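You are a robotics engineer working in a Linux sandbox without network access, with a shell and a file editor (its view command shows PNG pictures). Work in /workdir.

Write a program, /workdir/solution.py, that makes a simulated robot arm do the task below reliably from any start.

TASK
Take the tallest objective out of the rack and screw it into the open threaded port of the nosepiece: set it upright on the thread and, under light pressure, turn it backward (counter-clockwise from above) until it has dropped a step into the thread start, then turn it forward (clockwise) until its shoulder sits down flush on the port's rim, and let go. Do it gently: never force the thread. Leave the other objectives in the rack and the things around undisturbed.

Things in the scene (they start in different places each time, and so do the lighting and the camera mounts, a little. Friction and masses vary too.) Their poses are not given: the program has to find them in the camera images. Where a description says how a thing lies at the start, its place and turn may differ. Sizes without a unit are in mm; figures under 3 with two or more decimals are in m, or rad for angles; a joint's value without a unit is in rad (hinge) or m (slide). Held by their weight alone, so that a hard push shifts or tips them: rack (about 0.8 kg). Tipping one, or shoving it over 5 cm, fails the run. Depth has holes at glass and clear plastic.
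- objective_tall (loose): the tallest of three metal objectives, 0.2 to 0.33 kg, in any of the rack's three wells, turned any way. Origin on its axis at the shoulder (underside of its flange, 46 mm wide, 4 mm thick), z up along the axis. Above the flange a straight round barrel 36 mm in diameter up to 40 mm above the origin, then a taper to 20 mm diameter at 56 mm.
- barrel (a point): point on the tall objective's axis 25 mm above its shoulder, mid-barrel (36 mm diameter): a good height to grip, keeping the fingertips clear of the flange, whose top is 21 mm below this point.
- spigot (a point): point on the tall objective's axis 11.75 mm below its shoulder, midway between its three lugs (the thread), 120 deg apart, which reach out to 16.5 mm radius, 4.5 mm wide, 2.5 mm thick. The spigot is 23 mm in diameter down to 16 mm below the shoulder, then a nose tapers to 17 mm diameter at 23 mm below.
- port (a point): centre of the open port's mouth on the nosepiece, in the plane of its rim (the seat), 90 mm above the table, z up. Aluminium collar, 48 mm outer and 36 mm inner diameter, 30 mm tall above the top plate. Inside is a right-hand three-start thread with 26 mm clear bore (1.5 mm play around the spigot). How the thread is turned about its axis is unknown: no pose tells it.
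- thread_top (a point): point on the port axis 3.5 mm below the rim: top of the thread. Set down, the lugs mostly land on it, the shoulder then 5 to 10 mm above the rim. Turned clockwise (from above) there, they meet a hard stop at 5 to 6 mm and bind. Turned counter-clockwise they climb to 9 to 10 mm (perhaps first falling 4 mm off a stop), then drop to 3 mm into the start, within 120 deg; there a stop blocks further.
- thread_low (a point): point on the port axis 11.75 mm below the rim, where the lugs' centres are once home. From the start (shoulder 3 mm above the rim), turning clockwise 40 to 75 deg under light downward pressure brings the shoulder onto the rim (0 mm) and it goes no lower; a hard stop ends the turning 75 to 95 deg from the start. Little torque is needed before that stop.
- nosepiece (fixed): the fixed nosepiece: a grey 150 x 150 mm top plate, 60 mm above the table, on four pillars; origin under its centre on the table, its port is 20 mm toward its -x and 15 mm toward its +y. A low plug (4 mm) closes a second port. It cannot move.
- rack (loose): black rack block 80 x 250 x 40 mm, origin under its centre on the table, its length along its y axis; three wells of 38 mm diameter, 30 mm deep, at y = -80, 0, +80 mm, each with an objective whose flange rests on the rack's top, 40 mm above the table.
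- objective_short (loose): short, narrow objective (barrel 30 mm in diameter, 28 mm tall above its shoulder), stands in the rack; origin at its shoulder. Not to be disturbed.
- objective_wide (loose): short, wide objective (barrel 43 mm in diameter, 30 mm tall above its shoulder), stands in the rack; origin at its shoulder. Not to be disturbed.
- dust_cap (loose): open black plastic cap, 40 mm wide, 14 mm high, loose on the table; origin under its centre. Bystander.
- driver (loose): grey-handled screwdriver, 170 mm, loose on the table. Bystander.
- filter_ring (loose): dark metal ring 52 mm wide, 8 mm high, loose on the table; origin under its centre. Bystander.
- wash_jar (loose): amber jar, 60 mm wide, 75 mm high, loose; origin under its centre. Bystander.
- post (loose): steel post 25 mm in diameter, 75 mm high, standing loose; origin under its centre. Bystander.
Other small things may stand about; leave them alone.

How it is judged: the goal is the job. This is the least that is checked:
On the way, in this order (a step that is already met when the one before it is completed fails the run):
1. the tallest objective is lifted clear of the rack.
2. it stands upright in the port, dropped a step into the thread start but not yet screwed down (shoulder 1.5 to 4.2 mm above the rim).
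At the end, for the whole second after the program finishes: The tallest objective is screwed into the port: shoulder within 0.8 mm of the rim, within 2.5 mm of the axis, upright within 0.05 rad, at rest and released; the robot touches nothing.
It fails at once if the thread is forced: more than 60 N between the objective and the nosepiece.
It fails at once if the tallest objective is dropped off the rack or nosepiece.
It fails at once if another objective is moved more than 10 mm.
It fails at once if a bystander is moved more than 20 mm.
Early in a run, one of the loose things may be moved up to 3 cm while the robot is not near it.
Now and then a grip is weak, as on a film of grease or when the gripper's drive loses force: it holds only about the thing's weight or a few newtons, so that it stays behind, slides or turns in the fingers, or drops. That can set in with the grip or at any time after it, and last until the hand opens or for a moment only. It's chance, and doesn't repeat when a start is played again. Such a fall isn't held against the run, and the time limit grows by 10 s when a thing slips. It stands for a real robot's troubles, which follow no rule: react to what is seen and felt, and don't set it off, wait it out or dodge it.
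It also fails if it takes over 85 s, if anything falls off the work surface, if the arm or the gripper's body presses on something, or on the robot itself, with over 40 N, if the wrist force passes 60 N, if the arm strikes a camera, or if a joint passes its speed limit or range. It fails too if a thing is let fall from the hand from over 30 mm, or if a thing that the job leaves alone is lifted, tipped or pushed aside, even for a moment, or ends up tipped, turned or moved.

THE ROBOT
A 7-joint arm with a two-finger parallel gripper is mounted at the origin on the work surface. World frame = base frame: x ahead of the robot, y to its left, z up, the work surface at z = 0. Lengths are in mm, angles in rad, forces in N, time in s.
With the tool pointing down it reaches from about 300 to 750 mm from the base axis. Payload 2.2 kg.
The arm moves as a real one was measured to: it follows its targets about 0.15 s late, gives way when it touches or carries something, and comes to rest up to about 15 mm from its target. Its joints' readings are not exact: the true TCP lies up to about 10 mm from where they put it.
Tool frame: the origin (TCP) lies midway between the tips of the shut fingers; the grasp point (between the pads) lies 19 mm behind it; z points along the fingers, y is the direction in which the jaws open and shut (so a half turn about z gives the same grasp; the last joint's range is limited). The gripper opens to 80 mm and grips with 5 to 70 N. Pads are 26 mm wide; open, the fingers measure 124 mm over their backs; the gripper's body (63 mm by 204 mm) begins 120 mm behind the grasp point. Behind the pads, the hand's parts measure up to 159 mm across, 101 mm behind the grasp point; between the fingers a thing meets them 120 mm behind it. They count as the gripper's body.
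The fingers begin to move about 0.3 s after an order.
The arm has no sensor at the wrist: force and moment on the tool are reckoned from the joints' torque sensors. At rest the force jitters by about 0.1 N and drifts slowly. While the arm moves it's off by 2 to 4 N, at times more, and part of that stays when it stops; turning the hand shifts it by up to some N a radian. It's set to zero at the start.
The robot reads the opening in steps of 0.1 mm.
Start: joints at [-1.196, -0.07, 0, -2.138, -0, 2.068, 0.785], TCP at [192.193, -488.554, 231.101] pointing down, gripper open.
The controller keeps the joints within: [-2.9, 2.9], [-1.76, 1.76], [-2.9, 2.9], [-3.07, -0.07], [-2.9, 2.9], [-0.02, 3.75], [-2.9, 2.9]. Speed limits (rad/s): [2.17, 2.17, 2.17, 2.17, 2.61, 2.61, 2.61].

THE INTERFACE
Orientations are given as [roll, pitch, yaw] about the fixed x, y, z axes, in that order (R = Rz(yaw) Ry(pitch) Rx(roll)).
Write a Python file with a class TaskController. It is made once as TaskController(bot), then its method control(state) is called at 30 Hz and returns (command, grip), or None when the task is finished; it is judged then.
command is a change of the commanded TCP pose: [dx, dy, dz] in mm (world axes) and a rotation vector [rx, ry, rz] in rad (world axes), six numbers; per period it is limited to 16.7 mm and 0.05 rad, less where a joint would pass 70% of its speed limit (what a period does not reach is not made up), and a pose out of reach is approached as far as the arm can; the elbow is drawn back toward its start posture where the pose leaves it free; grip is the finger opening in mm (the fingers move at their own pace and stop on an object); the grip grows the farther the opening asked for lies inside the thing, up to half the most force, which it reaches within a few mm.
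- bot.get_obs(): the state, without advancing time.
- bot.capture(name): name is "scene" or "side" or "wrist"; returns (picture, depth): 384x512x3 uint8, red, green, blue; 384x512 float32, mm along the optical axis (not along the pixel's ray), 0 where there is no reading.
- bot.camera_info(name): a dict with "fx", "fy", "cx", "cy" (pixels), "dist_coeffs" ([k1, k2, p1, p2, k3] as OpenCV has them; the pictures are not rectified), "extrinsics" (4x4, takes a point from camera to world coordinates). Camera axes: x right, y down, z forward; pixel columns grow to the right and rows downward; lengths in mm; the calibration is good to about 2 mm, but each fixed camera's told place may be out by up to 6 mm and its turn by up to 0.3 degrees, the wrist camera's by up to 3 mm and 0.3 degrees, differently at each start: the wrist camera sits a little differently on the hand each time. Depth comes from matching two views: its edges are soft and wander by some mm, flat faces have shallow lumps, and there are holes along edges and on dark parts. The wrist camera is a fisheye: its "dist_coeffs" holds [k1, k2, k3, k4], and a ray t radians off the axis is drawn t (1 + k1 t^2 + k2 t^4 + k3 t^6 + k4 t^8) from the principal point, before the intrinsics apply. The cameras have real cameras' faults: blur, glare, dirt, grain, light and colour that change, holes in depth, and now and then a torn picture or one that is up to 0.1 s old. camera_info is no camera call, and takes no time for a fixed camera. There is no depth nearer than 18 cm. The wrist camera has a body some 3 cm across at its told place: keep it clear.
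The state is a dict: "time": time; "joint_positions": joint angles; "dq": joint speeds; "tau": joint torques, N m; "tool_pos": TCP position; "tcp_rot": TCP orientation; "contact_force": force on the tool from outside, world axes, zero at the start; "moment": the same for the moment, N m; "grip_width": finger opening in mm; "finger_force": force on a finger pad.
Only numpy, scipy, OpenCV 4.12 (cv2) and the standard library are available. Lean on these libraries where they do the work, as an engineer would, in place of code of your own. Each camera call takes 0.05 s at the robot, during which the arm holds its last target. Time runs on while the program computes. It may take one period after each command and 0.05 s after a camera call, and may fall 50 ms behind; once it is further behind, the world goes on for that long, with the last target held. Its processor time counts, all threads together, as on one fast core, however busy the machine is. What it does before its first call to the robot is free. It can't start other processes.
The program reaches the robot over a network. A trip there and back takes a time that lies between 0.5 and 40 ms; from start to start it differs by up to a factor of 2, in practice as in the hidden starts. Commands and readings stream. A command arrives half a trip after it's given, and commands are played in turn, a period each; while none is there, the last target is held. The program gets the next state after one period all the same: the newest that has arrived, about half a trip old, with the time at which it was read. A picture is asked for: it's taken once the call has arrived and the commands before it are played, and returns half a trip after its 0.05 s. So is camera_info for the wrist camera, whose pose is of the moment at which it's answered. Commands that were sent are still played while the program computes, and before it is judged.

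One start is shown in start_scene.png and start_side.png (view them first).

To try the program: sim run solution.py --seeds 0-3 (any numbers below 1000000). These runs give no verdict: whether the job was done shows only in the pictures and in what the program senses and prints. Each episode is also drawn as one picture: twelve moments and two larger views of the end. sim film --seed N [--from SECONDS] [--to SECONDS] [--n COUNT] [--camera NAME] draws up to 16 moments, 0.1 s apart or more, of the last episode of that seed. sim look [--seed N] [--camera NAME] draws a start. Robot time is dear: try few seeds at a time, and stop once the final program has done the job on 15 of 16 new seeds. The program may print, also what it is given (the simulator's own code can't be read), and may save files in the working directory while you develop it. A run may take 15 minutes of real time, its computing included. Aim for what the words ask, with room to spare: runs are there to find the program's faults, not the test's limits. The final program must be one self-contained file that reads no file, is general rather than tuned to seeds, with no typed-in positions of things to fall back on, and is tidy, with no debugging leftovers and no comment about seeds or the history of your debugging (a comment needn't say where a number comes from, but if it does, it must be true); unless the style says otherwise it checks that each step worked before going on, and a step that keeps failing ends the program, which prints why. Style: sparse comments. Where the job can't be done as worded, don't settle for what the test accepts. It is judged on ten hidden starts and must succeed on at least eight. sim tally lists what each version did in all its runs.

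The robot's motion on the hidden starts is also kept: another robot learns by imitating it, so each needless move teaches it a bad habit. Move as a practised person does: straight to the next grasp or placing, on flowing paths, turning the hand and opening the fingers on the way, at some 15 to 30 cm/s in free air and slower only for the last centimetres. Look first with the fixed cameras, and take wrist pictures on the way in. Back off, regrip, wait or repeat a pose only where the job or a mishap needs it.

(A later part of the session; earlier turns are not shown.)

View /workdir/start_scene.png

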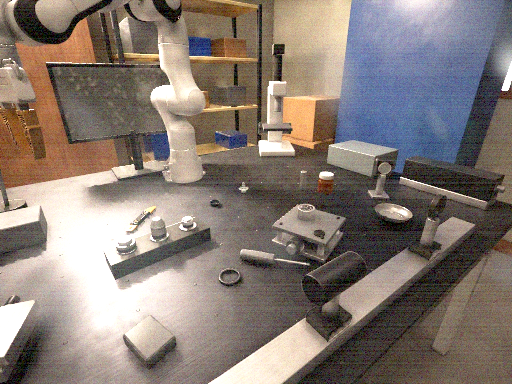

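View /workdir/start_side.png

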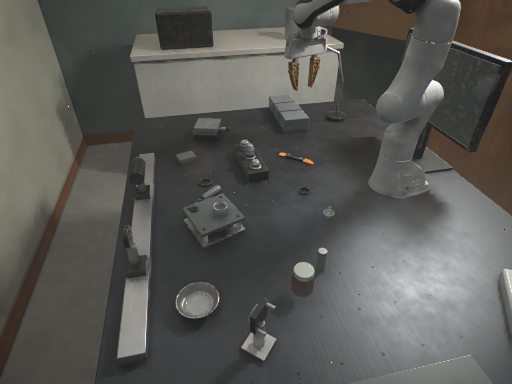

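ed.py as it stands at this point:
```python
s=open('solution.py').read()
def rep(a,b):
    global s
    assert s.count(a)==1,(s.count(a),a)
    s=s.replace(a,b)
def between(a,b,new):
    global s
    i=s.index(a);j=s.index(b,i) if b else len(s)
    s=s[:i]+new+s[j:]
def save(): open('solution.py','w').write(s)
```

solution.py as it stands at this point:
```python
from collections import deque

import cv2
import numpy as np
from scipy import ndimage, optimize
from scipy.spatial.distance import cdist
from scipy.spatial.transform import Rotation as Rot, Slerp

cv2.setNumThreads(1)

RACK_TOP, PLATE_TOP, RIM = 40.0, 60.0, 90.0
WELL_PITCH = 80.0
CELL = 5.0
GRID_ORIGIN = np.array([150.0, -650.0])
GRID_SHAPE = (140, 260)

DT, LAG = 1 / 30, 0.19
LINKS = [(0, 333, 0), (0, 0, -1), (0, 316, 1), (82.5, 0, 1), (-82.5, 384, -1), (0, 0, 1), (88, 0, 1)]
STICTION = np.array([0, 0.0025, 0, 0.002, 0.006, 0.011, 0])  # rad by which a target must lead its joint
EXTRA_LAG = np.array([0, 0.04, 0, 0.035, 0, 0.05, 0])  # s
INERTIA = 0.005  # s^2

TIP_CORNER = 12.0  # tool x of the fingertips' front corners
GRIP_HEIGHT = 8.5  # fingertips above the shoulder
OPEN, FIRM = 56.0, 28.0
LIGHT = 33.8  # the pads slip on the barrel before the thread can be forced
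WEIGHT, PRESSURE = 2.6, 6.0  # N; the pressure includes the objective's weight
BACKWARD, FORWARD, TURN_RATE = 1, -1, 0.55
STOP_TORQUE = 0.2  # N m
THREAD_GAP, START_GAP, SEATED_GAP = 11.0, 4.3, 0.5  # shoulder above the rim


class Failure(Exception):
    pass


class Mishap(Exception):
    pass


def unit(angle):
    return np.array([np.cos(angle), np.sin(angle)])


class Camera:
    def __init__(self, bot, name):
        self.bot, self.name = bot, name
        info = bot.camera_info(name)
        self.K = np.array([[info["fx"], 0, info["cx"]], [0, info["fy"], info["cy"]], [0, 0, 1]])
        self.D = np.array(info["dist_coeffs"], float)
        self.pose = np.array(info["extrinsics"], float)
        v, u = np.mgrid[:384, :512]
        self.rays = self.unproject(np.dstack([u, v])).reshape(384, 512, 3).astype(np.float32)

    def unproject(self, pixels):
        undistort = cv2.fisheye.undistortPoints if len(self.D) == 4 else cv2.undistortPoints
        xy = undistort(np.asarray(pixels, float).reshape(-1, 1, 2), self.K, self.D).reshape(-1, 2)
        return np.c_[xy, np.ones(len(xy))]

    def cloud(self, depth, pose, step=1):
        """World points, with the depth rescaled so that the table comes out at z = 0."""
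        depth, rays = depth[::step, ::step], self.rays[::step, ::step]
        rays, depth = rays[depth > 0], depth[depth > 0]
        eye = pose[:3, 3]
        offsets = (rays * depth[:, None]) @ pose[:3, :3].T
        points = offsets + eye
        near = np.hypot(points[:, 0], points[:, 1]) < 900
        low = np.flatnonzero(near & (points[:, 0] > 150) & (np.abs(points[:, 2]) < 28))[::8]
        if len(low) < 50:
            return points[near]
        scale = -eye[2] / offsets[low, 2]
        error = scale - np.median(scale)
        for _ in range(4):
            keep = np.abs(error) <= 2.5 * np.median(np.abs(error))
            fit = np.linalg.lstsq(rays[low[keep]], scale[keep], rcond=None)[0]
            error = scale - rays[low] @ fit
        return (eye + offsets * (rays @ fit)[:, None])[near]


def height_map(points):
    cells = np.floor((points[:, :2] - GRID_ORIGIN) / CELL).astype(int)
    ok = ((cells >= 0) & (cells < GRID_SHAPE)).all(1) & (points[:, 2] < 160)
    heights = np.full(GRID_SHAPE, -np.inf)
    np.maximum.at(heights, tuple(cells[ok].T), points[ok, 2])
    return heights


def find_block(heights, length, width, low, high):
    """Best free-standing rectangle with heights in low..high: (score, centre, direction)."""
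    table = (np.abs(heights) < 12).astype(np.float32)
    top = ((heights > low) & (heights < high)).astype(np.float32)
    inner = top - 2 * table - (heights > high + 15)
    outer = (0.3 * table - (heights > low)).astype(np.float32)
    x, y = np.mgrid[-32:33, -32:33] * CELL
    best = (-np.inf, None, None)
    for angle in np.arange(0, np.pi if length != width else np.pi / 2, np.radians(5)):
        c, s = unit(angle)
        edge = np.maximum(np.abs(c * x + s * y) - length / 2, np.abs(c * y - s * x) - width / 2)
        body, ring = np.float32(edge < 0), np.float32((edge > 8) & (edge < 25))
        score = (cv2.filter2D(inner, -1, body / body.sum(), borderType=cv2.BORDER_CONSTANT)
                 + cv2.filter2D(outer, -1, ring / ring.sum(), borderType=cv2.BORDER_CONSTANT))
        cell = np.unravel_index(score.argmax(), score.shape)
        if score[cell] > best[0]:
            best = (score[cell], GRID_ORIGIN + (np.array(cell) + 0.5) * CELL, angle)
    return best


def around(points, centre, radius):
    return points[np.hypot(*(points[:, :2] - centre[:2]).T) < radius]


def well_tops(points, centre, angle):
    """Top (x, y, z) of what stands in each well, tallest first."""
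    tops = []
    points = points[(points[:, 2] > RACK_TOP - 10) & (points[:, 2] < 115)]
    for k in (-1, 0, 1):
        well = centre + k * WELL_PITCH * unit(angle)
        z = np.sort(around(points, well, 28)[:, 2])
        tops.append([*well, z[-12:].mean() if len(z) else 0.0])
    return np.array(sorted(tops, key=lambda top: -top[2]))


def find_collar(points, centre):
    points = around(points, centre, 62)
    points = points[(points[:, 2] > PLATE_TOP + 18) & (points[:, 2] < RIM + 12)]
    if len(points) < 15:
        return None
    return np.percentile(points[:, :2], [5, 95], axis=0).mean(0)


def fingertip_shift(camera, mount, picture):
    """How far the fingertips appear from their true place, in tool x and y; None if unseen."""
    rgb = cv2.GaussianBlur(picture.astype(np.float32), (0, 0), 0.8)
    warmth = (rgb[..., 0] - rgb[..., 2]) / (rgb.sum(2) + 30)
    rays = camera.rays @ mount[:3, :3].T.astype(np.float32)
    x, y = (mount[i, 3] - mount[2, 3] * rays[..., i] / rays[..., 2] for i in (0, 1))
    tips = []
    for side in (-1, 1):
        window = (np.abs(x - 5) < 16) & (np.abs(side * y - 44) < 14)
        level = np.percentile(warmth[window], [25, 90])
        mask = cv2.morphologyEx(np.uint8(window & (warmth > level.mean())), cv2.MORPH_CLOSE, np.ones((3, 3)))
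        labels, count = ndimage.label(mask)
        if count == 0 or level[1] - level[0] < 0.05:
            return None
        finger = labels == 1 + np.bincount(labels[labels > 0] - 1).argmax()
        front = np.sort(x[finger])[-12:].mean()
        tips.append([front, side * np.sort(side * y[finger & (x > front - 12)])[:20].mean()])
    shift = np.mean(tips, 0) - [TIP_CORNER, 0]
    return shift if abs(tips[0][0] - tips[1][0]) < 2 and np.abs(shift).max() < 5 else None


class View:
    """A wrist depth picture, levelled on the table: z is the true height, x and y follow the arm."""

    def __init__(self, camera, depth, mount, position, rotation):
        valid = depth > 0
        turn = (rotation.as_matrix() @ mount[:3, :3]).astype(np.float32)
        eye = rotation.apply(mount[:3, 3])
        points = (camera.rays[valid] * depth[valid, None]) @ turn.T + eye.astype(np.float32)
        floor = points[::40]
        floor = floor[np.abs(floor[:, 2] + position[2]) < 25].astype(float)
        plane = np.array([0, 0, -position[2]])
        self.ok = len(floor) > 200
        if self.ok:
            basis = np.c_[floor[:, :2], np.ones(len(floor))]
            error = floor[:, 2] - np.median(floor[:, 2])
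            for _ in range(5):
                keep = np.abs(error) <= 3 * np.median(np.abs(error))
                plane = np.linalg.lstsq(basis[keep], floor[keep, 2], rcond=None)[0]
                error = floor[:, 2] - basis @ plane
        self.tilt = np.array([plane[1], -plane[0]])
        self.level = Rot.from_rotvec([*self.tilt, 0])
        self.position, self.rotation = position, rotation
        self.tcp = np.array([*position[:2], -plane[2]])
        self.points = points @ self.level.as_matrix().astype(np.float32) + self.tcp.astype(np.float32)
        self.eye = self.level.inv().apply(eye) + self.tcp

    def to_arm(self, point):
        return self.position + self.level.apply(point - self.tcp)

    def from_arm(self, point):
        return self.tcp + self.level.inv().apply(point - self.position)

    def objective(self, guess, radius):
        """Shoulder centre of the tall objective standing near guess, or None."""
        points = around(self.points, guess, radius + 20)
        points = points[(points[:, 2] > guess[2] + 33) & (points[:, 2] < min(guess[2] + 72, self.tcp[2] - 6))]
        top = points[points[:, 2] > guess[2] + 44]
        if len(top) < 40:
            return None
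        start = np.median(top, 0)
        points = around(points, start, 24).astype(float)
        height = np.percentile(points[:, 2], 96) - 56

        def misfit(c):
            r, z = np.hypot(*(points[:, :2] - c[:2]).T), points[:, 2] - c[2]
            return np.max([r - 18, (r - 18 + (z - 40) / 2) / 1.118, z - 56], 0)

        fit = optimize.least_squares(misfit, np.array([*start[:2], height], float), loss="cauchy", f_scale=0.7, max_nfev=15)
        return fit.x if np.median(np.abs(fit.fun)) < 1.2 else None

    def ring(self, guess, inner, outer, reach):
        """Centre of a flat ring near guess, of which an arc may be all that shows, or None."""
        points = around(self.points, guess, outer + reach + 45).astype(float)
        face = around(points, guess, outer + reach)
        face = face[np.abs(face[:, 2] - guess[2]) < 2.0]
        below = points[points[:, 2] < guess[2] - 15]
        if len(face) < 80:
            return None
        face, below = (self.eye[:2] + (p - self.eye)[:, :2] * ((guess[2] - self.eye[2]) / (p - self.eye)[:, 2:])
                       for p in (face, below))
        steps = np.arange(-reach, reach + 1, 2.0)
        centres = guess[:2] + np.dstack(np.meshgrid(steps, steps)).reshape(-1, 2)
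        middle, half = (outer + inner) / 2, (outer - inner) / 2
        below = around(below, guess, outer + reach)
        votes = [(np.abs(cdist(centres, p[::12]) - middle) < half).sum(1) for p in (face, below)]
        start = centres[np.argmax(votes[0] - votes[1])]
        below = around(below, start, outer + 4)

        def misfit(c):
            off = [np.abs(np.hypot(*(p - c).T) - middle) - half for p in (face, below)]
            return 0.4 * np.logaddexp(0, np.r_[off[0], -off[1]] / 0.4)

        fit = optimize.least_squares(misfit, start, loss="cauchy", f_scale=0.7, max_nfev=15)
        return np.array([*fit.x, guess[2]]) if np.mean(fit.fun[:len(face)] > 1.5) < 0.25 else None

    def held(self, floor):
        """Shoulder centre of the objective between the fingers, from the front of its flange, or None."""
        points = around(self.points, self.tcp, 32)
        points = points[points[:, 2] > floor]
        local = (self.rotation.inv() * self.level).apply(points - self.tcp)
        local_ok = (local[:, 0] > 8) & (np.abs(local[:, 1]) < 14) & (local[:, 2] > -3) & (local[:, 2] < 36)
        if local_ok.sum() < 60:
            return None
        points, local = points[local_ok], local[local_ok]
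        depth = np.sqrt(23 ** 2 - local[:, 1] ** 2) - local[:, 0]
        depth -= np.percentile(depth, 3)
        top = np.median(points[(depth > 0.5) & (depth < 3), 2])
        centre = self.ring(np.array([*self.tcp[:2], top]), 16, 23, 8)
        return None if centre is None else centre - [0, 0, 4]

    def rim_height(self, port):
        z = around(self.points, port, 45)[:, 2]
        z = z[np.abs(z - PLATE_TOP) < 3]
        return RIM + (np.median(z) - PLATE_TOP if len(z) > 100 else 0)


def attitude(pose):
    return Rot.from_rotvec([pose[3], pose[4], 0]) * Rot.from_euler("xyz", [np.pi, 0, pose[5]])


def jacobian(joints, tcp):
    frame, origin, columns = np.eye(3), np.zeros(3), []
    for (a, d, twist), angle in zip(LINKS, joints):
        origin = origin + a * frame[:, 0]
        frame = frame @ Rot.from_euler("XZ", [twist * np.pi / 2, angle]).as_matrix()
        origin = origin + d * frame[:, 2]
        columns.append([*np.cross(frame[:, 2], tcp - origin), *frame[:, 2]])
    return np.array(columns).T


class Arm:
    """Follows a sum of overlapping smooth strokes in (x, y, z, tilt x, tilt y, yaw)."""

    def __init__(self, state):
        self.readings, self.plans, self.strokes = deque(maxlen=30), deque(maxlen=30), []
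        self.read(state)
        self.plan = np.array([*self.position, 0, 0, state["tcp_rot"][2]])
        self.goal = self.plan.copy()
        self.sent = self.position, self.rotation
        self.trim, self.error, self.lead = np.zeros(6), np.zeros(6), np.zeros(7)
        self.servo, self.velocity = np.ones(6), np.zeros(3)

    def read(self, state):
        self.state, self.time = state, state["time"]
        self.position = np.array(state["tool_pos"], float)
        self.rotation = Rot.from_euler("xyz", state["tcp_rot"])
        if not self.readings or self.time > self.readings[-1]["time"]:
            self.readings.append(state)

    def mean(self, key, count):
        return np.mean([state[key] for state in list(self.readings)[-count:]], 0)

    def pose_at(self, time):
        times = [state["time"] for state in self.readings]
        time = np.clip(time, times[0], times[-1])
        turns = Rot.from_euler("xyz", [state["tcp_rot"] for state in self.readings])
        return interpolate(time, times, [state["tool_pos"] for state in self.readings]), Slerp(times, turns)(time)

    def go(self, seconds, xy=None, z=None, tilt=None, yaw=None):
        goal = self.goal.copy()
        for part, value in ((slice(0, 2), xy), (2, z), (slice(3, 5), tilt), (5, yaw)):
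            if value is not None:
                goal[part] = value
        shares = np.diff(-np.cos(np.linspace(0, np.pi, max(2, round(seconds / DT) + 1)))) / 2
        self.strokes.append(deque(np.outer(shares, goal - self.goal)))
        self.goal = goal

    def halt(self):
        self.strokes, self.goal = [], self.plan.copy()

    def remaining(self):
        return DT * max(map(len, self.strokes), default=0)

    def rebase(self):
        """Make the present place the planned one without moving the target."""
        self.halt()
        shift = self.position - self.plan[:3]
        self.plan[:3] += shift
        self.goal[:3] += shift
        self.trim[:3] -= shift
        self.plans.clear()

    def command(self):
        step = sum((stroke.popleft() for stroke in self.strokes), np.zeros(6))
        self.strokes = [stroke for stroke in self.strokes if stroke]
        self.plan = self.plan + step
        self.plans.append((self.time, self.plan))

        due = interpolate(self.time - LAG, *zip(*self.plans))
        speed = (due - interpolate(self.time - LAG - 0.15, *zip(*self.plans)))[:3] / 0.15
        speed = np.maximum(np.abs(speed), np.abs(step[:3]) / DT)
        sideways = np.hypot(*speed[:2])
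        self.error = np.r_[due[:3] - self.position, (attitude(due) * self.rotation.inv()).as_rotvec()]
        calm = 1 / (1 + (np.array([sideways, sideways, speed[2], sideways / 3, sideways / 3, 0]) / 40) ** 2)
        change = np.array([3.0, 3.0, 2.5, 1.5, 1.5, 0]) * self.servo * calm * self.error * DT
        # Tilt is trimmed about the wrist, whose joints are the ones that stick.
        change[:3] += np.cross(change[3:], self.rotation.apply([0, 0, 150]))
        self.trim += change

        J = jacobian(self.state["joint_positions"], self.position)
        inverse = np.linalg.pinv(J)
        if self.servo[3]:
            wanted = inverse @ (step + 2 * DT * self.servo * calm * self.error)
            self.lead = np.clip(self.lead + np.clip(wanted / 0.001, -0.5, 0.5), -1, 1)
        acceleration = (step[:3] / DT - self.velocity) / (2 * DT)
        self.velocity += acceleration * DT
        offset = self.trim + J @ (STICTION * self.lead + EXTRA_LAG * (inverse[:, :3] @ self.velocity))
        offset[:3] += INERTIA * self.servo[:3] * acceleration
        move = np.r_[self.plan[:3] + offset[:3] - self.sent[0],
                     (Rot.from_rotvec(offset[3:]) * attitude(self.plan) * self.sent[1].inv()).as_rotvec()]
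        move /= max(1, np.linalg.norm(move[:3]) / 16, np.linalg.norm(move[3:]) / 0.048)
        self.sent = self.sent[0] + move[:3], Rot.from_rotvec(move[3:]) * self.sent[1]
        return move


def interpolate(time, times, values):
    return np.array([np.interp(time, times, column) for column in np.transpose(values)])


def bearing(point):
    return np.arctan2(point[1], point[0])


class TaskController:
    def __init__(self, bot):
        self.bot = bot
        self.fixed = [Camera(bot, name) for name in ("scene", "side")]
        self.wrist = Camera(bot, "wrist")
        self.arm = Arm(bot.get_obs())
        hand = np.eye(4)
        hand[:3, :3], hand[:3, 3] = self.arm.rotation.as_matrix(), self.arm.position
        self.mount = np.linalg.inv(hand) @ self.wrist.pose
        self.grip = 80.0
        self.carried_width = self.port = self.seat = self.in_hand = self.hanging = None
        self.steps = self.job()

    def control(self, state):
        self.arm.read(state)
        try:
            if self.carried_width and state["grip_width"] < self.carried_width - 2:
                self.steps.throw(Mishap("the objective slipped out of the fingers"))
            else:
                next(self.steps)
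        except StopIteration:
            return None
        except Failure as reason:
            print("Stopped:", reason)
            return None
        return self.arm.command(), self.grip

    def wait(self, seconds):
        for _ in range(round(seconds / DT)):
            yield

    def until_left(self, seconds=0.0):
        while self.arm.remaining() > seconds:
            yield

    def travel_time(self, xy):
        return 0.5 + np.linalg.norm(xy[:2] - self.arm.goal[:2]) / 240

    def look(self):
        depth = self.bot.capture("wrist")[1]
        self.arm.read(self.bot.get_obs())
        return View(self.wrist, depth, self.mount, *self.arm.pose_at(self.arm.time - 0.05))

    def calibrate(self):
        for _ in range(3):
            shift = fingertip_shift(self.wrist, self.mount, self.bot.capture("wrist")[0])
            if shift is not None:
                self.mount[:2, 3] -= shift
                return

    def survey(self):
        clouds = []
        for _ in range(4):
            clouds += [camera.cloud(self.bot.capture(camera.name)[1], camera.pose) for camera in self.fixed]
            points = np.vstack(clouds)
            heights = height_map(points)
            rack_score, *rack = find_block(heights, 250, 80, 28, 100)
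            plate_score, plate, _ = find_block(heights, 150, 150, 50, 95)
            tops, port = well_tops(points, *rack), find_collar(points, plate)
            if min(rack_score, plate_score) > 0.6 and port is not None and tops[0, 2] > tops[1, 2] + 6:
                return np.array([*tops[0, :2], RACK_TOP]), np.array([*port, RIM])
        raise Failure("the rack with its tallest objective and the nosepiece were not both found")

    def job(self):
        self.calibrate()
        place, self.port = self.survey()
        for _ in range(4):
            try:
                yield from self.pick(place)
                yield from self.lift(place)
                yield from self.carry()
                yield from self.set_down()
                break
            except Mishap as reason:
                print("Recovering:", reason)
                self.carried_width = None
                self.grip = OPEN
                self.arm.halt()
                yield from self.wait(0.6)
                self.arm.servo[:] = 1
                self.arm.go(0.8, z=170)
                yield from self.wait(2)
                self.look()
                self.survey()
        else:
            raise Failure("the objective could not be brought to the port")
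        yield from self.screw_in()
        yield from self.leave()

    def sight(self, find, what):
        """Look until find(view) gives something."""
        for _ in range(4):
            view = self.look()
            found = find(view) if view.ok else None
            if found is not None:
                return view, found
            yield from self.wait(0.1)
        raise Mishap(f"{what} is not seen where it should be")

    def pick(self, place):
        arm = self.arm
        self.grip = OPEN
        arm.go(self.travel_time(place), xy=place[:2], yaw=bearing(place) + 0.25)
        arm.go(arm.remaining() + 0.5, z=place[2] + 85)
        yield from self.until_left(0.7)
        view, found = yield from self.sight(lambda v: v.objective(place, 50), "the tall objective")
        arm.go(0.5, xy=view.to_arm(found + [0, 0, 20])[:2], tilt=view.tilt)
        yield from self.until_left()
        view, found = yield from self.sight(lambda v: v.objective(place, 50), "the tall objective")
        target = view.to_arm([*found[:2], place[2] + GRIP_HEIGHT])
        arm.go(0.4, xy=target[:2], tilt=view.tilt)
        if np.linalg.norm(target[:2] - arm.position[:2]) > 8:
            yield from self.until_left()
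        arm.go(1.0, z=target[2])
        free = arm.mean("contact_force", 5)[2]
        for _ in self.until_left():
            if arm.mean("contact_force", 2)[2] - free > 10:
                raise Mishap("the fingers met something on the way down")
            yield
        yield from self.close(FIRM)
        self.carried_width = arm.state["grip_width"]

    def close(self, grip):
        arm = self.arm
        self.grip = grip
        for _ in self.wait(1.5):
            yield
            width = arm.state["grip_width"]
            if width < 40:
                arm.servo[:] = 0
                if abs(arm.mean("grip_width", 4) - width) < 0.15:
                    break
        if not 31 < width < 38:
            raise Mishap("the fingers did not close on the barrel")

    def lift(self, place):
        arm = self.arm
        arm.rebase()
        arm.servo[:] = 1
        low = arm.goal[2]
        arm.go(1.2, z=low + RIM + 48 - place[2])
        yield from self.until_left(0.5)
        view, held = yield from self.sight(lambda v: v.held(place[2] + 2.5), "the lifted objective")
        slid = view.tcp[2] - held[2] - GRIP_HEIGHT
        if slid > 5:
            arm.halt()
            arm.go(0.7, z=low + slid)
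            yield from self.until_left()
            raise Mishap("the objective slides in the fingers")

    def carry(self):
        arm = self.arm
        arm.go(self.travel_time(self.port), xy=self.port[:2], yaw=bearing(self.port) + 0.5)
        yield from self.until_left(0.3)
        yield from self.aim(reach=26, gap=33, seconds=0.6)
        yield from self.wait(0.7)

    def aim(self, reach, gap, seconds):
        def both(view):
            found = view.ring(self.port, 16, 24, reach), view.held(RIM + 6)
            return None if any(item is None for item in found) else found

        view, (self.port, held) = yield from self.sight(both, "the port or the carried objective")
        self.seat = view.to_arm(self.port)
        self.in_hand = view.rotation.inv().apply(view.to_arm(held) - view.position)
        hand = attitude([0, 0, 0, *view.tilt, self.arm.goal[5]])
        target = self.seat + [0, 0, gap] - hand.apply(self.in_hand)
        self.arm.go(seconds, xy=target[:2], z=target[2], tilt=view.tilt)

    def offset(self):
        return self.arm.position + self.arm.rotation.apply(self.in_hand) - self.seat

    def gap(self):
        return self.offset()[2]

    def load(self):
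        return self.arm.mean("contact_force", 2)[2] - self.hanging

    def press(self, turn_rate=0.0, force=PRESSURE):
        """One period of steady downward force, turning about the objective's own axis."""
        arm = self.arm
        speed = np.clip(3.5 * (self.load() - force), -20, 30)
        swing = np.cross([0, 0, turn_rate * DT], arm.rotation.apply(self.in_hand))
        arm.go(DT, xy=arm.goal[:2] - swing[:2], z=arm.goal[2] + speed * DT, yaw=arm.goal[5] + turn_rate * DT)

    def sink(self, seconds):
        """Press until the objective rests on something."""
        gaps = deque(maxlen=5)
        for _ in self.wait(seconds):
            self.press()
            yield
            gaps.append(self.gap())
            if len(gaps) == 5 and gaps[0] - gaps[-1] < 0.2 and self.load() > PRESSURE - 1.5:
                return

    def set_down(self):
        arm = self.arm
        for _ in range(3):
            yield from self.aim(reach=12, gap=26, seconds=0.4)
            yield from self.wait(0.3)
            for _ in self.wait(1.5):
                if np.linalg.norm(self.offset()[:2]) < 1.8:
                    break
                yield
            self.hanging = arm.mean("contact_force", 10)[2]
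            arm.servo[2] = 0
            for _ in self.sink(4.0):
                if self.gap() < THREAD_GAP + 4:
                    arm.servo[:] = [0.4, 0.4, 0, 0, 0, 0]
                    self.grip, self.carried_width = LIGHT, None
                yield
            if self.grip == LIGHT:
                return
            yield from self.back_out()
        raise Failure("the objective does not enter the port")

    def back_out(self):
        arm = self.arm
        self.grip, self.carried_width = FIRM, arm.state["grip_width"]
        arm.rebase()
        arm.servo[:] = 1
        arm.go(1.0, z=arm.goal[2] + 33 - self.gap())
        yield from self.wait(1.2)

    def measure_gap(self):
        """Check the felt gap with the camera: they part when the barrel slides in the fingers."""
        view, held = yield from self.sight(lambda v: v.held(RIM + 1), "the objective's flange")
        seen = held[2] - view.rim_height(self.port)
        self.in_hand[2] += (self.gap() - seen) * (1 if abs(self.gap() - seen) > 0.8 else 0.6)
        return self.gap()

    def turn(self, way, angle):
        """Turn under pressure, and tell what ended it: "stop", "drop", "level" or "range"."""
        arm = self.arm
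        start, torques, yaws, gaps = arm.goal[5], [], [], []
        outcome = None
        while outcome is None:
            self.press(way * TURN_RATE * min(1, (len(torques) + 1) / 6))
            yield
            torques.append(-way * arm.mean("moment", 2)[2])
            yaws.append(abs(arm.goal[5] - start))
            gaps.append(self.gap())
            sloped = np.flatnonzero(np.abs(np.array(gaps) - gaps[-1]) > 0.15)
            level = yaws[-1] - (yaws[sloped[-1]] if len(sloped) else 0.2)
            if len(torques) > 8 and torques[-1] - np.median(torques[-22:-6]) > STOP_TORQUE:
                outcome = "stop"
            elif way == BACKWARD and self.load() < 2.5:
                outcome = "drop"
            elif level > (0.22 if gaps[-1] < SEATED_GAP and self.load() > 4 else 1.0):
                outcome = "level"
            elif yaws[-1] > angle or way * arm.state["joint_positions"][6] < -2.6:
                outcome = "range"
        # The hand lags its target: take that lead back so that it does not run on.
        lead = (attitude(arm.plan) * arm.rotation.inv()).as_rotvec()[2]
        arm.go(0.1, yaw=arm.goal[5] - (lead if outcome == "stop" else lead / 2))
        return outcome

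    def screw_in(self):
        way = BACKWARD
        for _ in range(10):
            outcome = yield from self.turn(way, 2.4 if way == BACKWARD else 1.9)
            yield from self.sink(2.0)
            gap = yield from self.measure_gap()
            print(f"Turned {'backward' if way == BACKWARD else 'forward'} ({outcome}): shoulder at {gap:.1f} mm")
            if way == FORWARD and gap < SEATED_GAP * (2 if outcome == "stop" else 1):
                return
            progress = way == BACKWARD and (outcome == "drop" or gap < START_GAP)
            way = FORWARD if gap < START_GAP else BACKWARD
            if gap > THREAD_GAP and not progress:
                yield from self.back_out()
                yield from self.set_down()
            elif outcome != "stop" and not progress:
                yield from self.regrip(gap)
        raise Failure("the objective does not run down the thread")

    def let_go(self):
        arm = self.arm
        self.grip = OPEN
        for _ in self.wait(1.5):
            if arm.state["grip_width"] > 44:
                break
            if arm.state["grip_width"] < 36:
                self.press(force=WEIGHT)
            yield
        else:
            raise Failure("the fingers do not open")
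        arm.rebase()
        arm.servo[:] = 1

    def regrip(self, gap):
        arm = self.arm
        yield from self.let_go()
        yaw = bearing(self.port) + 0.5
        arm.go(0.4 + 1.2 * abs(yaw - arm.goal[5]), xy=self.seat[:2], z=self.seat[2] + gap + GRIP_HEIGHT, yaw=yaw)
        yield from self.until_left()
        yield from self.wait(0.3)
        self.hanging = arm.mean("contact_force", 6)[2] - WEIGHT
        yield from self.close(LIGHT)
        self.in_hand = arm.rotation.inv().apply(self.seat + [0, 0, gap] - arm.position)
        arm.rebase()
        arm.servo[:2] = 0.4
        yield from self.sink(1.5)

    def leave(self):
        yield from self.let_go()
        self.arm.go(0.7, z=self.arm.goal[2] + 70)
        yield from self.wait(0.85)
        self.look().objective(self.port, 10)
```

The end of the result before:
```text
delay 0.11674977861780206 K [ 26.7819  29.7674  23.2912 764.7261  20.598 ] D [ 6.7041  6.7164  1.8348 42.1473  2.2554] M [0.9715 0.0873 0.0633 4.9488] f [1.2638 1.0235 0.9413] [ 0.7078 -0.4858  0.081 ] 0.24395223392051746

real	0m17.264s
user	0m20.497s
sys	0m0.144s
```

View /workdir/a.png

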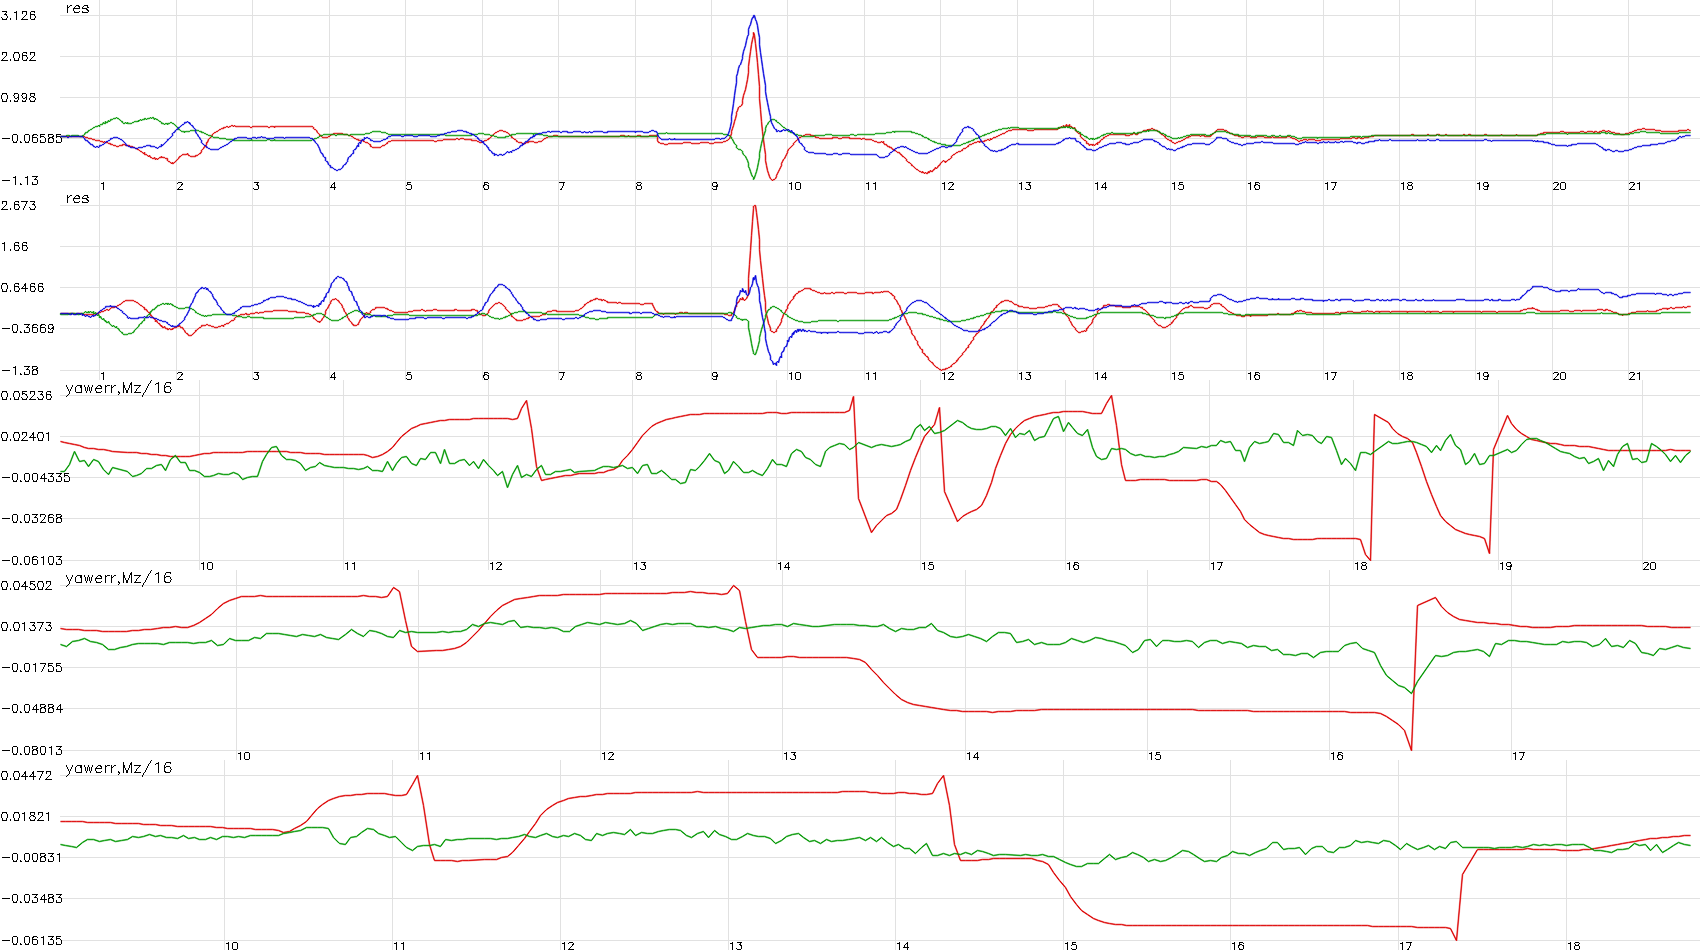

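```bash
cd /workdir; cat > id3.py <<'E'
from solution import *;import pickle,glob
np.set_printoptions(precision=3,suppress=True,linewidth=150)
h=1/90;S=np.r_[[1e-3]*3,1,1,1][:,None];Q0=np.array([-1.196,-.07,0,-2.138,0,2.068,.785])
def fk(q):
    R,p=np.eye(3),np.zeros(3)
    for (a,d,tw),t in zip(LINKS,q):
        p=p+a*R[:,0];R=R@Rot.from_euler('XZ',[tw*np.pi/2,t]).as_matrix();p=p+d*R[:,2]
    return p+312.3*R[:,2],Rot.from_matrix(R)*Rot.from_euler('z',-np.pi/4)
if __name__=='__main__':
  D=[]
  for f in sorted(glob.glob('d/m*.pkl')):
    log,_=pickle.load(open(f,'rb'));log=log[1:]
    g=lambda k:np.array([l[0][k] for l in log]);t=g('time');q=g('joint_positions');qc=[];Jf=[];Jt=[];N=[]
    print(q[[80,110,140,200,380,410,500]][:,[0,2,4]])
    for l,a in zip(log,q):
        p,R=fk(a);Jf.append(jacobian(a,p-R.apply([0,0,205]))*S);Jt.append(jacobian(a,p)*S);n=np.linalg.svd(Jt[-1])[2][-1];N.append(n*np.sign(n[0]))
        for _ in range(3):
            p,R=fk(a);a=a+np.linalg.pinv(jacobian(a,p))@np.r_[l[1]-p,(Rot.from_euler('xyz',[np.pi,.003,l[2]])*R.inv()).as_rotvec()]
        qc.append(a)
    T=np.arange(t[0],t[-1],h);ip=lambda X:np.array([np.interp(T,t,c) for c in np.reshape(X,(len(t),-1)).T]).T.reshape(len(T),*np.shape(X)[1:])
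    D.append(dict(T=T,q=ip(q),qc=ip(qc),Jf=ip(Jf),Jt=ip(Jt),N=ip(N)))
  def sim(X,d):
    P=np.exp(X[:,:34]);n=len(X);T=d['T'];dg=lambda v:v[:,:,None]*np.eye(7)
    qc=np.array([[np.interp(T-p,T,c) for c in d['qc'].T] for p in P[:,0]]).transpose(2,0,1)
    q=np.tile(d['q'][0],(n,1));v=q*0;out=[]
    for i in range(len(T)):
        J=d['Jf'][i];A=J[:3].T@J[:3];B=J[3:].T@J[3:];c=lambda k:P[:,k,None,None];nn=d['N'][i]
        K=dg(P[:,6:13])+c(1)*A+c(2)*B;C=dg(P[:,13:20])+c(3)*A+c(4)*B;M=dg(P[:,20:27])+c(5)*A
        e=qc[i]-q+np.outer((d['q'][i]-q)@nn*10,nn)
        H=M+h*C;b=(M@v[...,None]+h*K@e[...,None])[...,0]+h*(X[:,34:]-(T[i]>9.3)*2.8*J[2])
        for _ in range(6):
            for j in range(7):
                r=b[:,j]-(H[:,j]*v).sum(1)+H[:,j,j]*v[:,j];v[:,j]=np.sign(r)*np.maximum(abs(r)-h*P[:,27+j],0)/H[:,j,j]
        q=q+h*v;out.append(q)
    return np.einsum('tij,tnj->nti',d['Jt'],np.array(out)-d['q'][:,None])*[1e3,1e3,1e3,300,300,300]
  x0=np.r_[np.log([.117,750,18,40,2,5, 40,30,50,25,35,25,10, 4,6,5,5,3,2,1, .5,.9,.5,.1,.06,.06,.05, 1,1.2,1,1,.8,.9,.35]),np.zeros(7)]
  def R(X): return np.hstack([sim(X,d)[:,::6].reshape(len(X),-1) for d in D]+[(X-x0)*3])
  def Jc(x): r=R(np.vstack([x,x+np.eye(41)*.01]));return (r[1:]-r[0]).T/.01
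  o=optimize.least_squares(lambda x:R(x[None])[0],x0,Jc,loss='soft_l1',max_nfev=14);p=np.exp(o.x);np.save('fit.npy',o.x)
  print(p[:6]);print(p[6:34].reshape(4,7),o.x[34:],o.fun.std())
E
time python3 id3.py
```

```text
[[-0.606  0.25   0.019]
 [-0.545  0.168 -0.005]
 [-0.502  0.118 -0.01 ]
 [-0.444  0.064 -0.011]
 [ 0.203  0.264  0.017]
 [ 0.297  0.198  0.004]
 [ 0.436  0.081 -0.002]]
[[-0.572  0.233  0.057]
 [-0.513  0.165  0.035]
 [-0.471  0.118  0.024]
 [-0.417  0.066  0.009]
 [ 0.023  0.167 -0.031]
 [ 0.094  0.127 -0.031]
 [ 0.19   0.056 -0.028]]
[  0.111 690.902  14.564  44.539   2.032   4.565]
[[60.727 21.401 58.553 24.458 34.293 22.434  8.809]
 [ 7.008  5.476  6.078  5.431  3.586  2.021  1.145]
 [ 0.449  0.881  0.431  0.109  0.056  0.078  0.006]
 [ 0.806  1.089  0.686  0.891  0.763  0.826  0.46 ]] [-0.334  0.564 -0.011 -0.379  0.056  0.099 -0.089] 0.6905458710211773

real	0m41.160s
user	0m44.178s
sys	0m0.121s
```

```bash
cd /workdir; python3 - <<'E'
from ed import *
rep("1 / 30, 0.19","1 / 30, 0.14")
between("STICTION = ","\nTIP_CORNER",'''# Fitted to the arm's recorded motion, in SI units: per joint, then along and about the axes at the hand.
STIFFNESS = [55, 23, 55, 26, 34, 23, 9], [720] * 3 + [16] * 3
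DAMPING = [7, 5.5, 6, 5.5, 3.5, 2, 1.1], [43] * 3 + [2] * 3
INERTIA = [0.45, 0.9, 0.45, 0.1, 0.05, 0.07, 0], [4.5] * 3 + [0] * 3
FRICTION = np.array([0.7, 1.1, 0.6, 0.9, 0.7, 0.8, 0.0])
''')
between("        self.trim, self.error, self.lead","\n    def read",'''        self.trim, self.error, self.servo = np.zeros(6), np.zeros(6), np.ones(6)
        self.sliding, self.speeds, self.weight = np.zeros(7), np.zeros(7), 0.0
''')
between("        speed = (due - ","        move = np.r_",'''        self.error = np.r_[due[:3] - self.position, (attitude(due) * self.rotation.inv()).as_rotvec()]
        calm = 1 / (1 + (np.linalg.norm((self.plan - due)[:3]) / PAR[0]) ** 2)
        correction = np.array([1, 1, 1, PAR[1], PAR[1], 0]) * self.servo * calm * self.error * DT
        self.trim += PAR[2] * correction
        offset = self.trim + self.lead(self.servo[3] * step, PAR[3] * self.servo[3] * correction)
''')
rep("    def command(self):",'''    def lead(self, step, correction):
        """How far the target must be ahead of the plan to overcome friction, damping, inertia and load."""
        joints, metres = self.state["joint_positions"], np.array([1e-3] * 3 + [1] * 3)
        J = jacobian(joints, self.position)
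        hand = jacobian(joints, self.position - self.rotation.apply([0, 0, 205])) * metres[:, None]
        K, D, M = (np.diag(own) + hand.T * shared @ hand for own, shared in (STIFFNESS, DAMPING, INERTIA))
        inverse = np.linalg.pinv(J)
        elbow = (np.eye(7) - inverse @ J) @ self.state["dq"] * DT * self.servo[3]
        wanted = inverse @ (step + correction) + elbow
        self.sliding = np.clip(self.sliding + np.clip(wanted / PAR[4], -0.5, 0.5), -1, 1)
        acceleration = 0.6 * (inverse @ step / DT - self.speeds) / DT
        self.speeds += acceleration * DT
        torque = FRICTION * self.sliding + D @ self.speeds + M @ acceleration + J[2] * 1e-3 * self.weight
        return J @ np.linalg.solve(K, torque)

    def command(self):''')
rep('''        frame = frame @ Rot.from_euler("XZ", [twist * np.pi / 2, angle]).as_matrix()
''','''        frame = frame @ turn
''')
rep('''    for (a, d, twist), angle in zip(LINKS, joints):
''','''    turns = Rot.from_euler("XZ", np.c_[np.array(LINKS)[:, 2] * np.pi / 2, joints]).as_matrix()
    for (a, d, _), turn in zip(LINKS, turns):
''')
rep("        low = arm.goal[2]\n","        arm.weight, low = WEIGHT, arm.goal[2]\n")
save()
E
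cat > os.tmp <<'E'
import solution;from id3 import *
from multiprocessing import Pool
X=np.load('fit.npy');P=np.exp(X[:34])
def run(par,fs,dl,obj,port):
    solution.PAR=par;q=Q0.copy();qc=q.copy();v=q*0;t=0;hist=[qc.copy()]*20;W=0
    def st(): p,R=fk(q);return dict(time=t,tool_pos=p,tcp_rot=R.as_euler('xyz'),joint_positions=q.copy(),dq=v+np.random.randn(7)*.001)
    a=Arm(st());cp,cR=fk(q);E=[]
    def left(x):
        while a.remaining()>x: yield 0
    def wait(x,k=0):
        for _ in range(round(x*30)): yield k
    def job():
        nonlocal W
        a.go(2.2,xy=obj,yaw=bearing(obj)+.25);a.go(2.7,z=125);yield from left(.7);a.go(.5,xy=obj+[5,-12],tilt=[-.015,-.013]);yield from left(0)
        a.go(1,z=52);yield from wait(1.3);yield from wait(.3,1);a.rebase();W=2.9;a.weight=2.6;a.go(1.2,z=148);yield from wait(.65,2)
        a.go(2.1,xy=port,yaw=bearing(port)+.5);yield from left(.3);a.go(.6,xy=port+[8,-3],z=135,tilt=[-.005,-.021]);yield from wait(.7);a.go(.4,z=128);yield from wait(.3)
        for _ in range(24): a.go(DT,z=a.goal[2]-.7);yield 3
    for k in job():
        a.read(st());m=a.command();cp=cp+m[:3];cR=Rot.from_rotvec(m[3:])*cR;E.append((k,np.hypot(*a.error[:2]),abs(a.error[2]),np.hypot(*a.error[3:5])*1e3))
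        for i in range(2):
            p,R=fk(qc);J=jacobian(qc,p);Ji=np.linalg.pinv(J);qc=qc+Ji@np.r_[cp-p,(cR*R.inv()).as_rotvec()]
            if i==0: qc=qc-(np.eye(7)-Ji@J)[:,2]*qc[2]*.025
        for _ in range(3):
            hist.append(qc);p,R=fk(q);J=jacobian(q,p-R.apply([0,0,205]))*S;A=J[:3].T@J[:3];B=J[3:].T@J[3:]
            K=np.diag(P[6:13])+P[1]*A+P[2]*B;C=np.diag(P[13:20])+P[3]*A+P[4]*B;M=np.diag(P[20:27])+P[5]*A
            H=M+h*C;b=M@v+h*K@(hist[-1-dl]-q)+h*(X[34:]-W*J[2])
            for _ in range(6):
                for j in range(7):
                    r=b[j]-H[j]@v+H[j,j]*v[j];v[j]=np.sign(r)*max(abs(r)-h*P[27+j]*fs,0)/H[j,j]
            q=q+h*v
        t+=DT
    E=np.array(E);return np.hstack([E[E[:,0]==k,1:].max(0) for k in(1,2,3)])
def ev(par): return np.max([run(par,fs,dl,np.array(o,float),np.array(p,float)) for fs,dl,o,p in[(1,9,(490,-200),(490,270)),(.8,11,(580,-270),(540,320)),(1.25,9,(430,-50),(650,140))]],0)
if __name__=='__main__':
    L=[(15,1,ki,kf,.001) for ki in(1,2,3) for kf in(0,2,5,10)]+[(15,.5,2,5,.001),(30,1,2,5,.001),(8,1,2,5,.001),(15,1,2,5,.0005),(15,1,2,5,.002)]
    for p,r in zip(L,Pool(4).map(ev,L)):print(p,r.round(1))
E
mv os.tmp osim.py; OMP_NUM_THREADS=1 python3 osim.py
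```

```text
(15, 1, 1, 0, 0.001) [ 0.4  2.1  4.4  3.5  5.2 14.1  2.6  0.9  8.3]
(15, 1, 1, 2, 0.001) [ 0.7  1.4  4.4  3.1  2.9 13.1  2.7  1.3  8.2]
(15, 1, 1, 5, 0.001) [ 0.9  1.6  3.9  3.3  4.1 12.9  2.8  1.9  8.2]
(15, 1, 1, 10, 0.001) [ 1.1  1.5  4.3  3.3  5.  12.8  2.6  1.6  7.7]
(15, 1, 2, 0, 0.001) [ 0.7  1.7  3.5  3.2  5.2 15.5  2.1  1.3  6.9]
(15, 1, 2, 2, 0.001) [ 1.2  1.3  4.9  2.8  4.7 13.7  2.1  2.1  6.7]
(15, 1, 2, 5, 0.001) [ 1.3  1.4  4.2  3.   3.3 13.5  2.1  2.5  6.4]
(15, 1, 2, 10, 0.001) [ 1.3  2.   4.   3.1  5.2 13.3  2.1  1.8  5.7]
(15, 1, 3, 0, 0.001) [ 0.8  1.6  5.4  2.9  5.1 15.8  2.5  2.2  6.5]
(15, 1, 3, 2, 0.001) [ 1.2  1.8  6.2  2.7  4.8 13.3  2.6  3.1  6.2]
(15, 1, 3, 5, 0.001) [ 1.3  1.6  4.6  3.   4.6 13.   2.8  2.8  5.6]
(15, 1, 3, 10, 0.001) [ 1.4  2.2  4.8  3.3  5.6 13.2  2.4  2.   5.8]
(15, 0.5, 2, 5, 0.001) [ 1.2  1.6  3.8  2.8  4.7 13.   2.5  2.2  8.1]
(30, 1, 2, 5, 0.001) [ 1.1  1.3  4.1  2.8  4.6 13.1  2.2  2.3  6.7]
(8, 1, 2, 5, 0.001) [ 1.3  1.6  4.1  3.1  3.2 14.   2.3  2.5  6.1]
(15, 1, 2, 5, 0.0005) [ 1.3  1.7  4.   3.   4.1 13.5  2.1  2.2  6.5]
(15, 1, 2, 5, 0.002) [ 1.2  1.2  4.3  2.9  4.7 13.5  2.   2.9  6.2]
```

```bash
cd /workdir; sed 's/        for i in range(2):/        if t>6 and round(t*30)%3==0: print(round(t,1),k,a.error[:3].round(1),(a.error[3:5]*1e3).round(),a.sliding.round(1),(v*100).round())\n&/; /^if __name__/,$d' osim.py > o2.py; echo "run((15,1,2,2,.001),1,9,np.array([490.,-200]),np.array([490.,270]))" >> o2.py; python3 o2.py
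```

```text
6.1 0 [ 1.3 -8.3  0. ] [2. 3.] [ 1.   0.   1.   0.   1.   0.7 -1. ] [47. -0. 26. -0.  0.  2. -9.]
6.2 0 [ 3.2 -7.6 -0.1] [3. 7.] [ 1.   1.   1.   1.   0.2 -0.6 -1. ] [46.  1. 25.  3.  0.  0. -9.]
6.3 0 [ 3.6 -7.1 -1.3] [-1. 12.] [ 1.  1.  1.  1. -1. -1. -1.] [ 44.  17.  22.  22.   0.  -0. -11.]
6.4 0 [ 2.2 -7.9 -2. ] [-7. 11.] [ 1.  1.  1.  1. -1. -1. -1.] [ 43.  30.  19.  36. -10. -12.  -6.]
6.5 0 [ 1.2 -7.8 -1.3] [-7.  7.] [ 1.  1.  1.  1. -1. -1. -1.] [ 41.  36.  15.  39. -15. -10.  -4.]
6.6 0 [ 0.5 -7.6  0. ] [-7.  3.] [ 1.  1.  1.  1. -1. -1. -1.] [ 39.  35.   9.  38. -15. -10.  -4.]
6.7 0 [ 0.1 -7.   1. ] [-7.  0.] [ 1.  1.  1.  1. -1. -1. -1.] [ 36.  31.   4.  36. -14. -10.  -4.]
6.8 0 [-0.2 -6.1  1.4] [-7. -1.] [ 1.   1.  -0.4  1.  -1.  -1.  -1. ] [ 32.  25.   0.  31. -12.  -9.  -4.]
6.9 0 [-0.3 -5.   1.3] [-6. -2.] [ 1.  1. -1.  1. -1.  0. -1.] [23. 19. -0. 24. -9. -7. -4.]
7.0 0 [-0.2 -3.8  0.8] [-5. -2.] [ 1.  1. -1.  1. -1.  1. -1.] [16. 15. -4. 14. -7. -0. -5.]
7.1 0 [ 0.1 -1.1  0.8] [-2. -4.] [ 1.   1.  -1.  -0.4 -1.   1.  -1. ] [ 12.  10. -12.   4.  -4.   7.  -5.]
7.2 0 [-0.6  1.3  0.8] [-0. -5.] [ 1.   1.  -1.  -1.  -0.5  1.  -1. ] [  9.   6. -17.  -0.  -0.   8.  -5.]
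7.3 0 [-1.5  3.1  0.9] [ 0. -3.] [ 1.   1.  -1.  -1.   0.9  1.  -1. ] [ 10.   3. -15.  -5.  -0.  13.  -3.]
7.4 0 [-1.1  3.5  1.2] [ 1. -2.] [ 1.   0.3 -1.  -0.9  1.   1.  -1. ] [ 10.   0. -10.  -4.   0.   6.  -0.]
7.5 0 [-0.3  2.4  1.2] [ 2. -1.] [ 1.   0.4 -1.  -1.   1.   1.  -1. ] [10. -0. -7. -0.  1.  1. -0.]
7.6 0 [0.3 0.9 1.3] [ 1. -1.] [ 1.  1. -1. -1.  1.  1. -1.] [10. -0. -8. -0.  2.  1. -0.]
7.7 0 [0.6 0.3 0.4] [ 1. -0.] [ 1.  1. -1. -1.  1.  1. -1.] [ 11.   1. -11.  -2.   1.   4.  -0.]
7.8 3 [ 0.7  0.5 -0.3] [1. 1.] [ 1.  1. -1. -1.  1.  1. -1.] [ 11.   2. -11.  -3.   0.   7.  -0.]
7.9 3 [ 0.7  0.8 -0.6] [1. 1.] [ 1.  1. -1. -1.  1.  1. -1.] [ 10.   4. -11.  -3.   0.   8.  -0.]
8.0 3 [ 0.6  0.9 -0.3] [1. 1.] [ 1.  1. -1. -1.  1.  1. -1.] [  9.   4. -10.  -2.   1.   5.  -0.]
8.1 3 [ 0.5  0.8 -0.3] [1. 1.] [ 1.  1. -1. -1.  1.  1. -1.] [ 9.  4. -9. -1.  1.  5. -0.]
8.2 3 [ 0.3  0.6 -0.3] [1. 1.] [ 1.  1. -1. -1.  1.  1. -1.] [ 9.  4. -9. -1.  1.  5. -0.]
8.3 3 [ 0.2  0.3 -0.3] [1. 1.] [ 1.  1. -1. -1.  1.  1. -1.] [ 8.  4. -8. -1.  1.  5. -0.]
8.4 3 [ 0.1  0.2 -0.2] [0. 1.] [ 1.  1. -1. -1.  1.  1. -1.] [ 8.  4. -8. -1.  1.  5. -0.]
8.5 3 [ 0.1  0.1 -0.1] [0. 0.] [ 1.  1. -1. -1.  1.  1. -1.] [ 8.  4. -8. -1.  1.  5. -0.]
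```

```bash
cd /workdir; python3 - <<'E'
from ed import *
rep("1 / 30, 0.14","1 / 30, 0.125")
rep("PAR[0]","12");rep("np.array([1, 1, 1, PAR[1], PAR[1], 0])","np.array([1, 1, 1, 1, 1, 0])");rep("PAR[2]","1.7");rep("PAR[3]","2");rep("PAR[4]","0.001")
rep("STOP_TORQUE = 0.2  # N m","STOP_LAG = 0.007  # rad by which a stop holds the hand back: some 0.16 N m")
rep("OPEN, FIRM = 56.0, 28.0","OPEN, FIRM, LOST = 56.0, 26.0, 30.0")
rep("start, torques, yaws, gaps","start, lags, yaws, gaps");rep("(len(torques) + 1) / 6","(len(lags) + 1) / 5")
rep('torques.append(-way * arm.mean("moment", 2)[2])','lags.append(way * arm.error[5])')
rep("if len(torques) > 8 and torques[-1] - np.median(torques[-22:-6]) > STOP_TORQUE:","if len(lags) > 22 and min(lags[-2:]) - np.median(lags[-12:-6]) > STOP_LAG:")
rep('if self.carried_width and state["grip_width"] < self.carried_width - 2:','if self.carrying and state["grip_width"] < LOST:')
rep("        self.grip = 80.0\n        self.carried_width = self.port","        self.grip, self.carrying = 80.0, False\n        self.port")
rep("self.carried_width = None\n                self.grip","self.carrying = False\n                self.grip")
rep('        self.carried_width = arm.state["grip_width"]','        self.carrying = True')
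rep("self.carried_width = LIGHT, None","self.carrying = LIGHT, False");rep('self.carried_width = FIRM, arm.state["grip_width"]','self.carrying = FIRM, True')
rep("outcome = yield from self.turn(way, 2.4 if way == BACKWARD else 1.9)","angle = 1.9 if way == FORWARD else 2.4 if self.gap() > START_GAP else 0.2\n            outcome = yield from self.turn(way, angle)")
rep('''        arm.rebase()
        arm.servo[:] = 1

    def regrip''','''        arm.rebase()
        arm.servo[:], arm.weight = 1, 0.0

    def regrip''')
save()
E
cat solution.py tail.py > dev.py; sim run dev.py --seeds 5-12 | grep -v "drawn\|printed"
```

```text
seed 5: ran (21.44 s, 0.27 s of it while the program computed)
  peaks (forces smoothed over 0.04 s; joint_speed as a share of its limit): {'wrist_N': 10.3, 'joint_speed': 0.22}
    Turned backward (drop): shoulder at 8.6 mm
    Turned backward (drop): shoulder at 5.1 mm
    Turned backward (drop): shoulder at 2.3 mm
    Turned forward (level): shoulder at -0.1 mm
    log 1101740 | 20.14 objective [539.3  326.91  89.37] [541.39 326.96  94.14]
seed 6: ran (16.83 s, 0.34 s of it while the program computed)
  peaks (forces smoothed over 0.04 s; joint_speed as a share of its limit): {'wrist_N': 6.21, 'joint_speed': 0.21}
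    Turned backward (drop): shoulder at 2.1 mm
    Turned forward (level): shoulder at -0.3 mm
    log 1097071 | 15.48 objective [417.05 224.39  89.83] [418.84 224.46  96.11]
seed 7: ran (19.65 s, 0.33 s of it while the program computed)
  peaks (forces smoothed over 0.04 s; joint_speed as a share of its limit): {'wrist_N': 8.64, 'joint_speed': 0.21}
    Turned backward (drop): shoulder at 2.4 mm
    Turned forward (level): shoulder at -0.1 mm
    log 1089657 | 18.29 objective [517.94 346.34  89.94] [519.97 346.17  95.42]
seed 8: ran (17.12 s, 0.35 s of it while the program computed)
  peaks (forces smoothed over 0.04 s; joint_speed as a share of its limit): {'wrist_N': 6.06, 'joint_speed': 0.21}
    Turned backward (range): shoulder at 2.1 mm
    Turned forward (level): shoulder at -0.2 mm
    log 1128715 | 15.77 objective [510.74 241.69  89.3 ] [512.64 241.28  94.99]
seed 9: ran (17.87 s, 0.27 s of it while the program computed)
  peaks (forces smoothed over 0.04 s; joint_speed as a share of its limit): {'wrist_N': 6.72, 'joint_speed': 0.22}
    Turned backward (drop): shoulder at 1.8 mm
    Turned forward (level): shoulder at -0.5 mm
    log 1102954 | 16.57 objective [627.4  203.7   88.94] [629.7  203.05  96.74]
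seed 10: ran (24.37 s, 0.54 s of it while the program computed)
  peaks (forces smoothed over 0.04 s; joint_speed as a share of its limit): {'wrist_N': 5.74, 'joint_speed': 0.21}
    Recovering: the objective slipped out of the fingers
    Turned backward (drop): shoulder at 2.5 mm
    Turned forward (level): shoulder at 0.0 mm
    log 1098565 | 23.02 objective [646.02 283.64  90.  ] [648.1  283.35  93.59]
seed 11: ran (17.62 s, 0.27 s of it while the program computed)
  peaks (forces smoothed over 0.04 s; joint_speed as a share of its limit): {'wrist_N': 6.44, 'joint_speed': 0.24}
    Turned backward (drop): shoulder at 2.4 mm
    Turned forward (level): shoulder at -0.1 mm
    log 1090145 | 16.32 objective [584.7  214.92  89.71] [586.88 214.1   93.31]
seed 12: ran (19.36 s, 0.33 s of it while the program computed)
  peaks (forces smoothed over 0.04 s; joint_speed as a share of its limit): {'wrist_N': 9.49, 'joint_speed': 0.22}
    Turned backward (drop): shoulder at 2.2 mm
    Turned forward (level): shoulder at -0.2 mm
    log 1101915 | 18.01 objective [458.74 168.74  89.23] [460.53 168.57  96.34]
8 run
```

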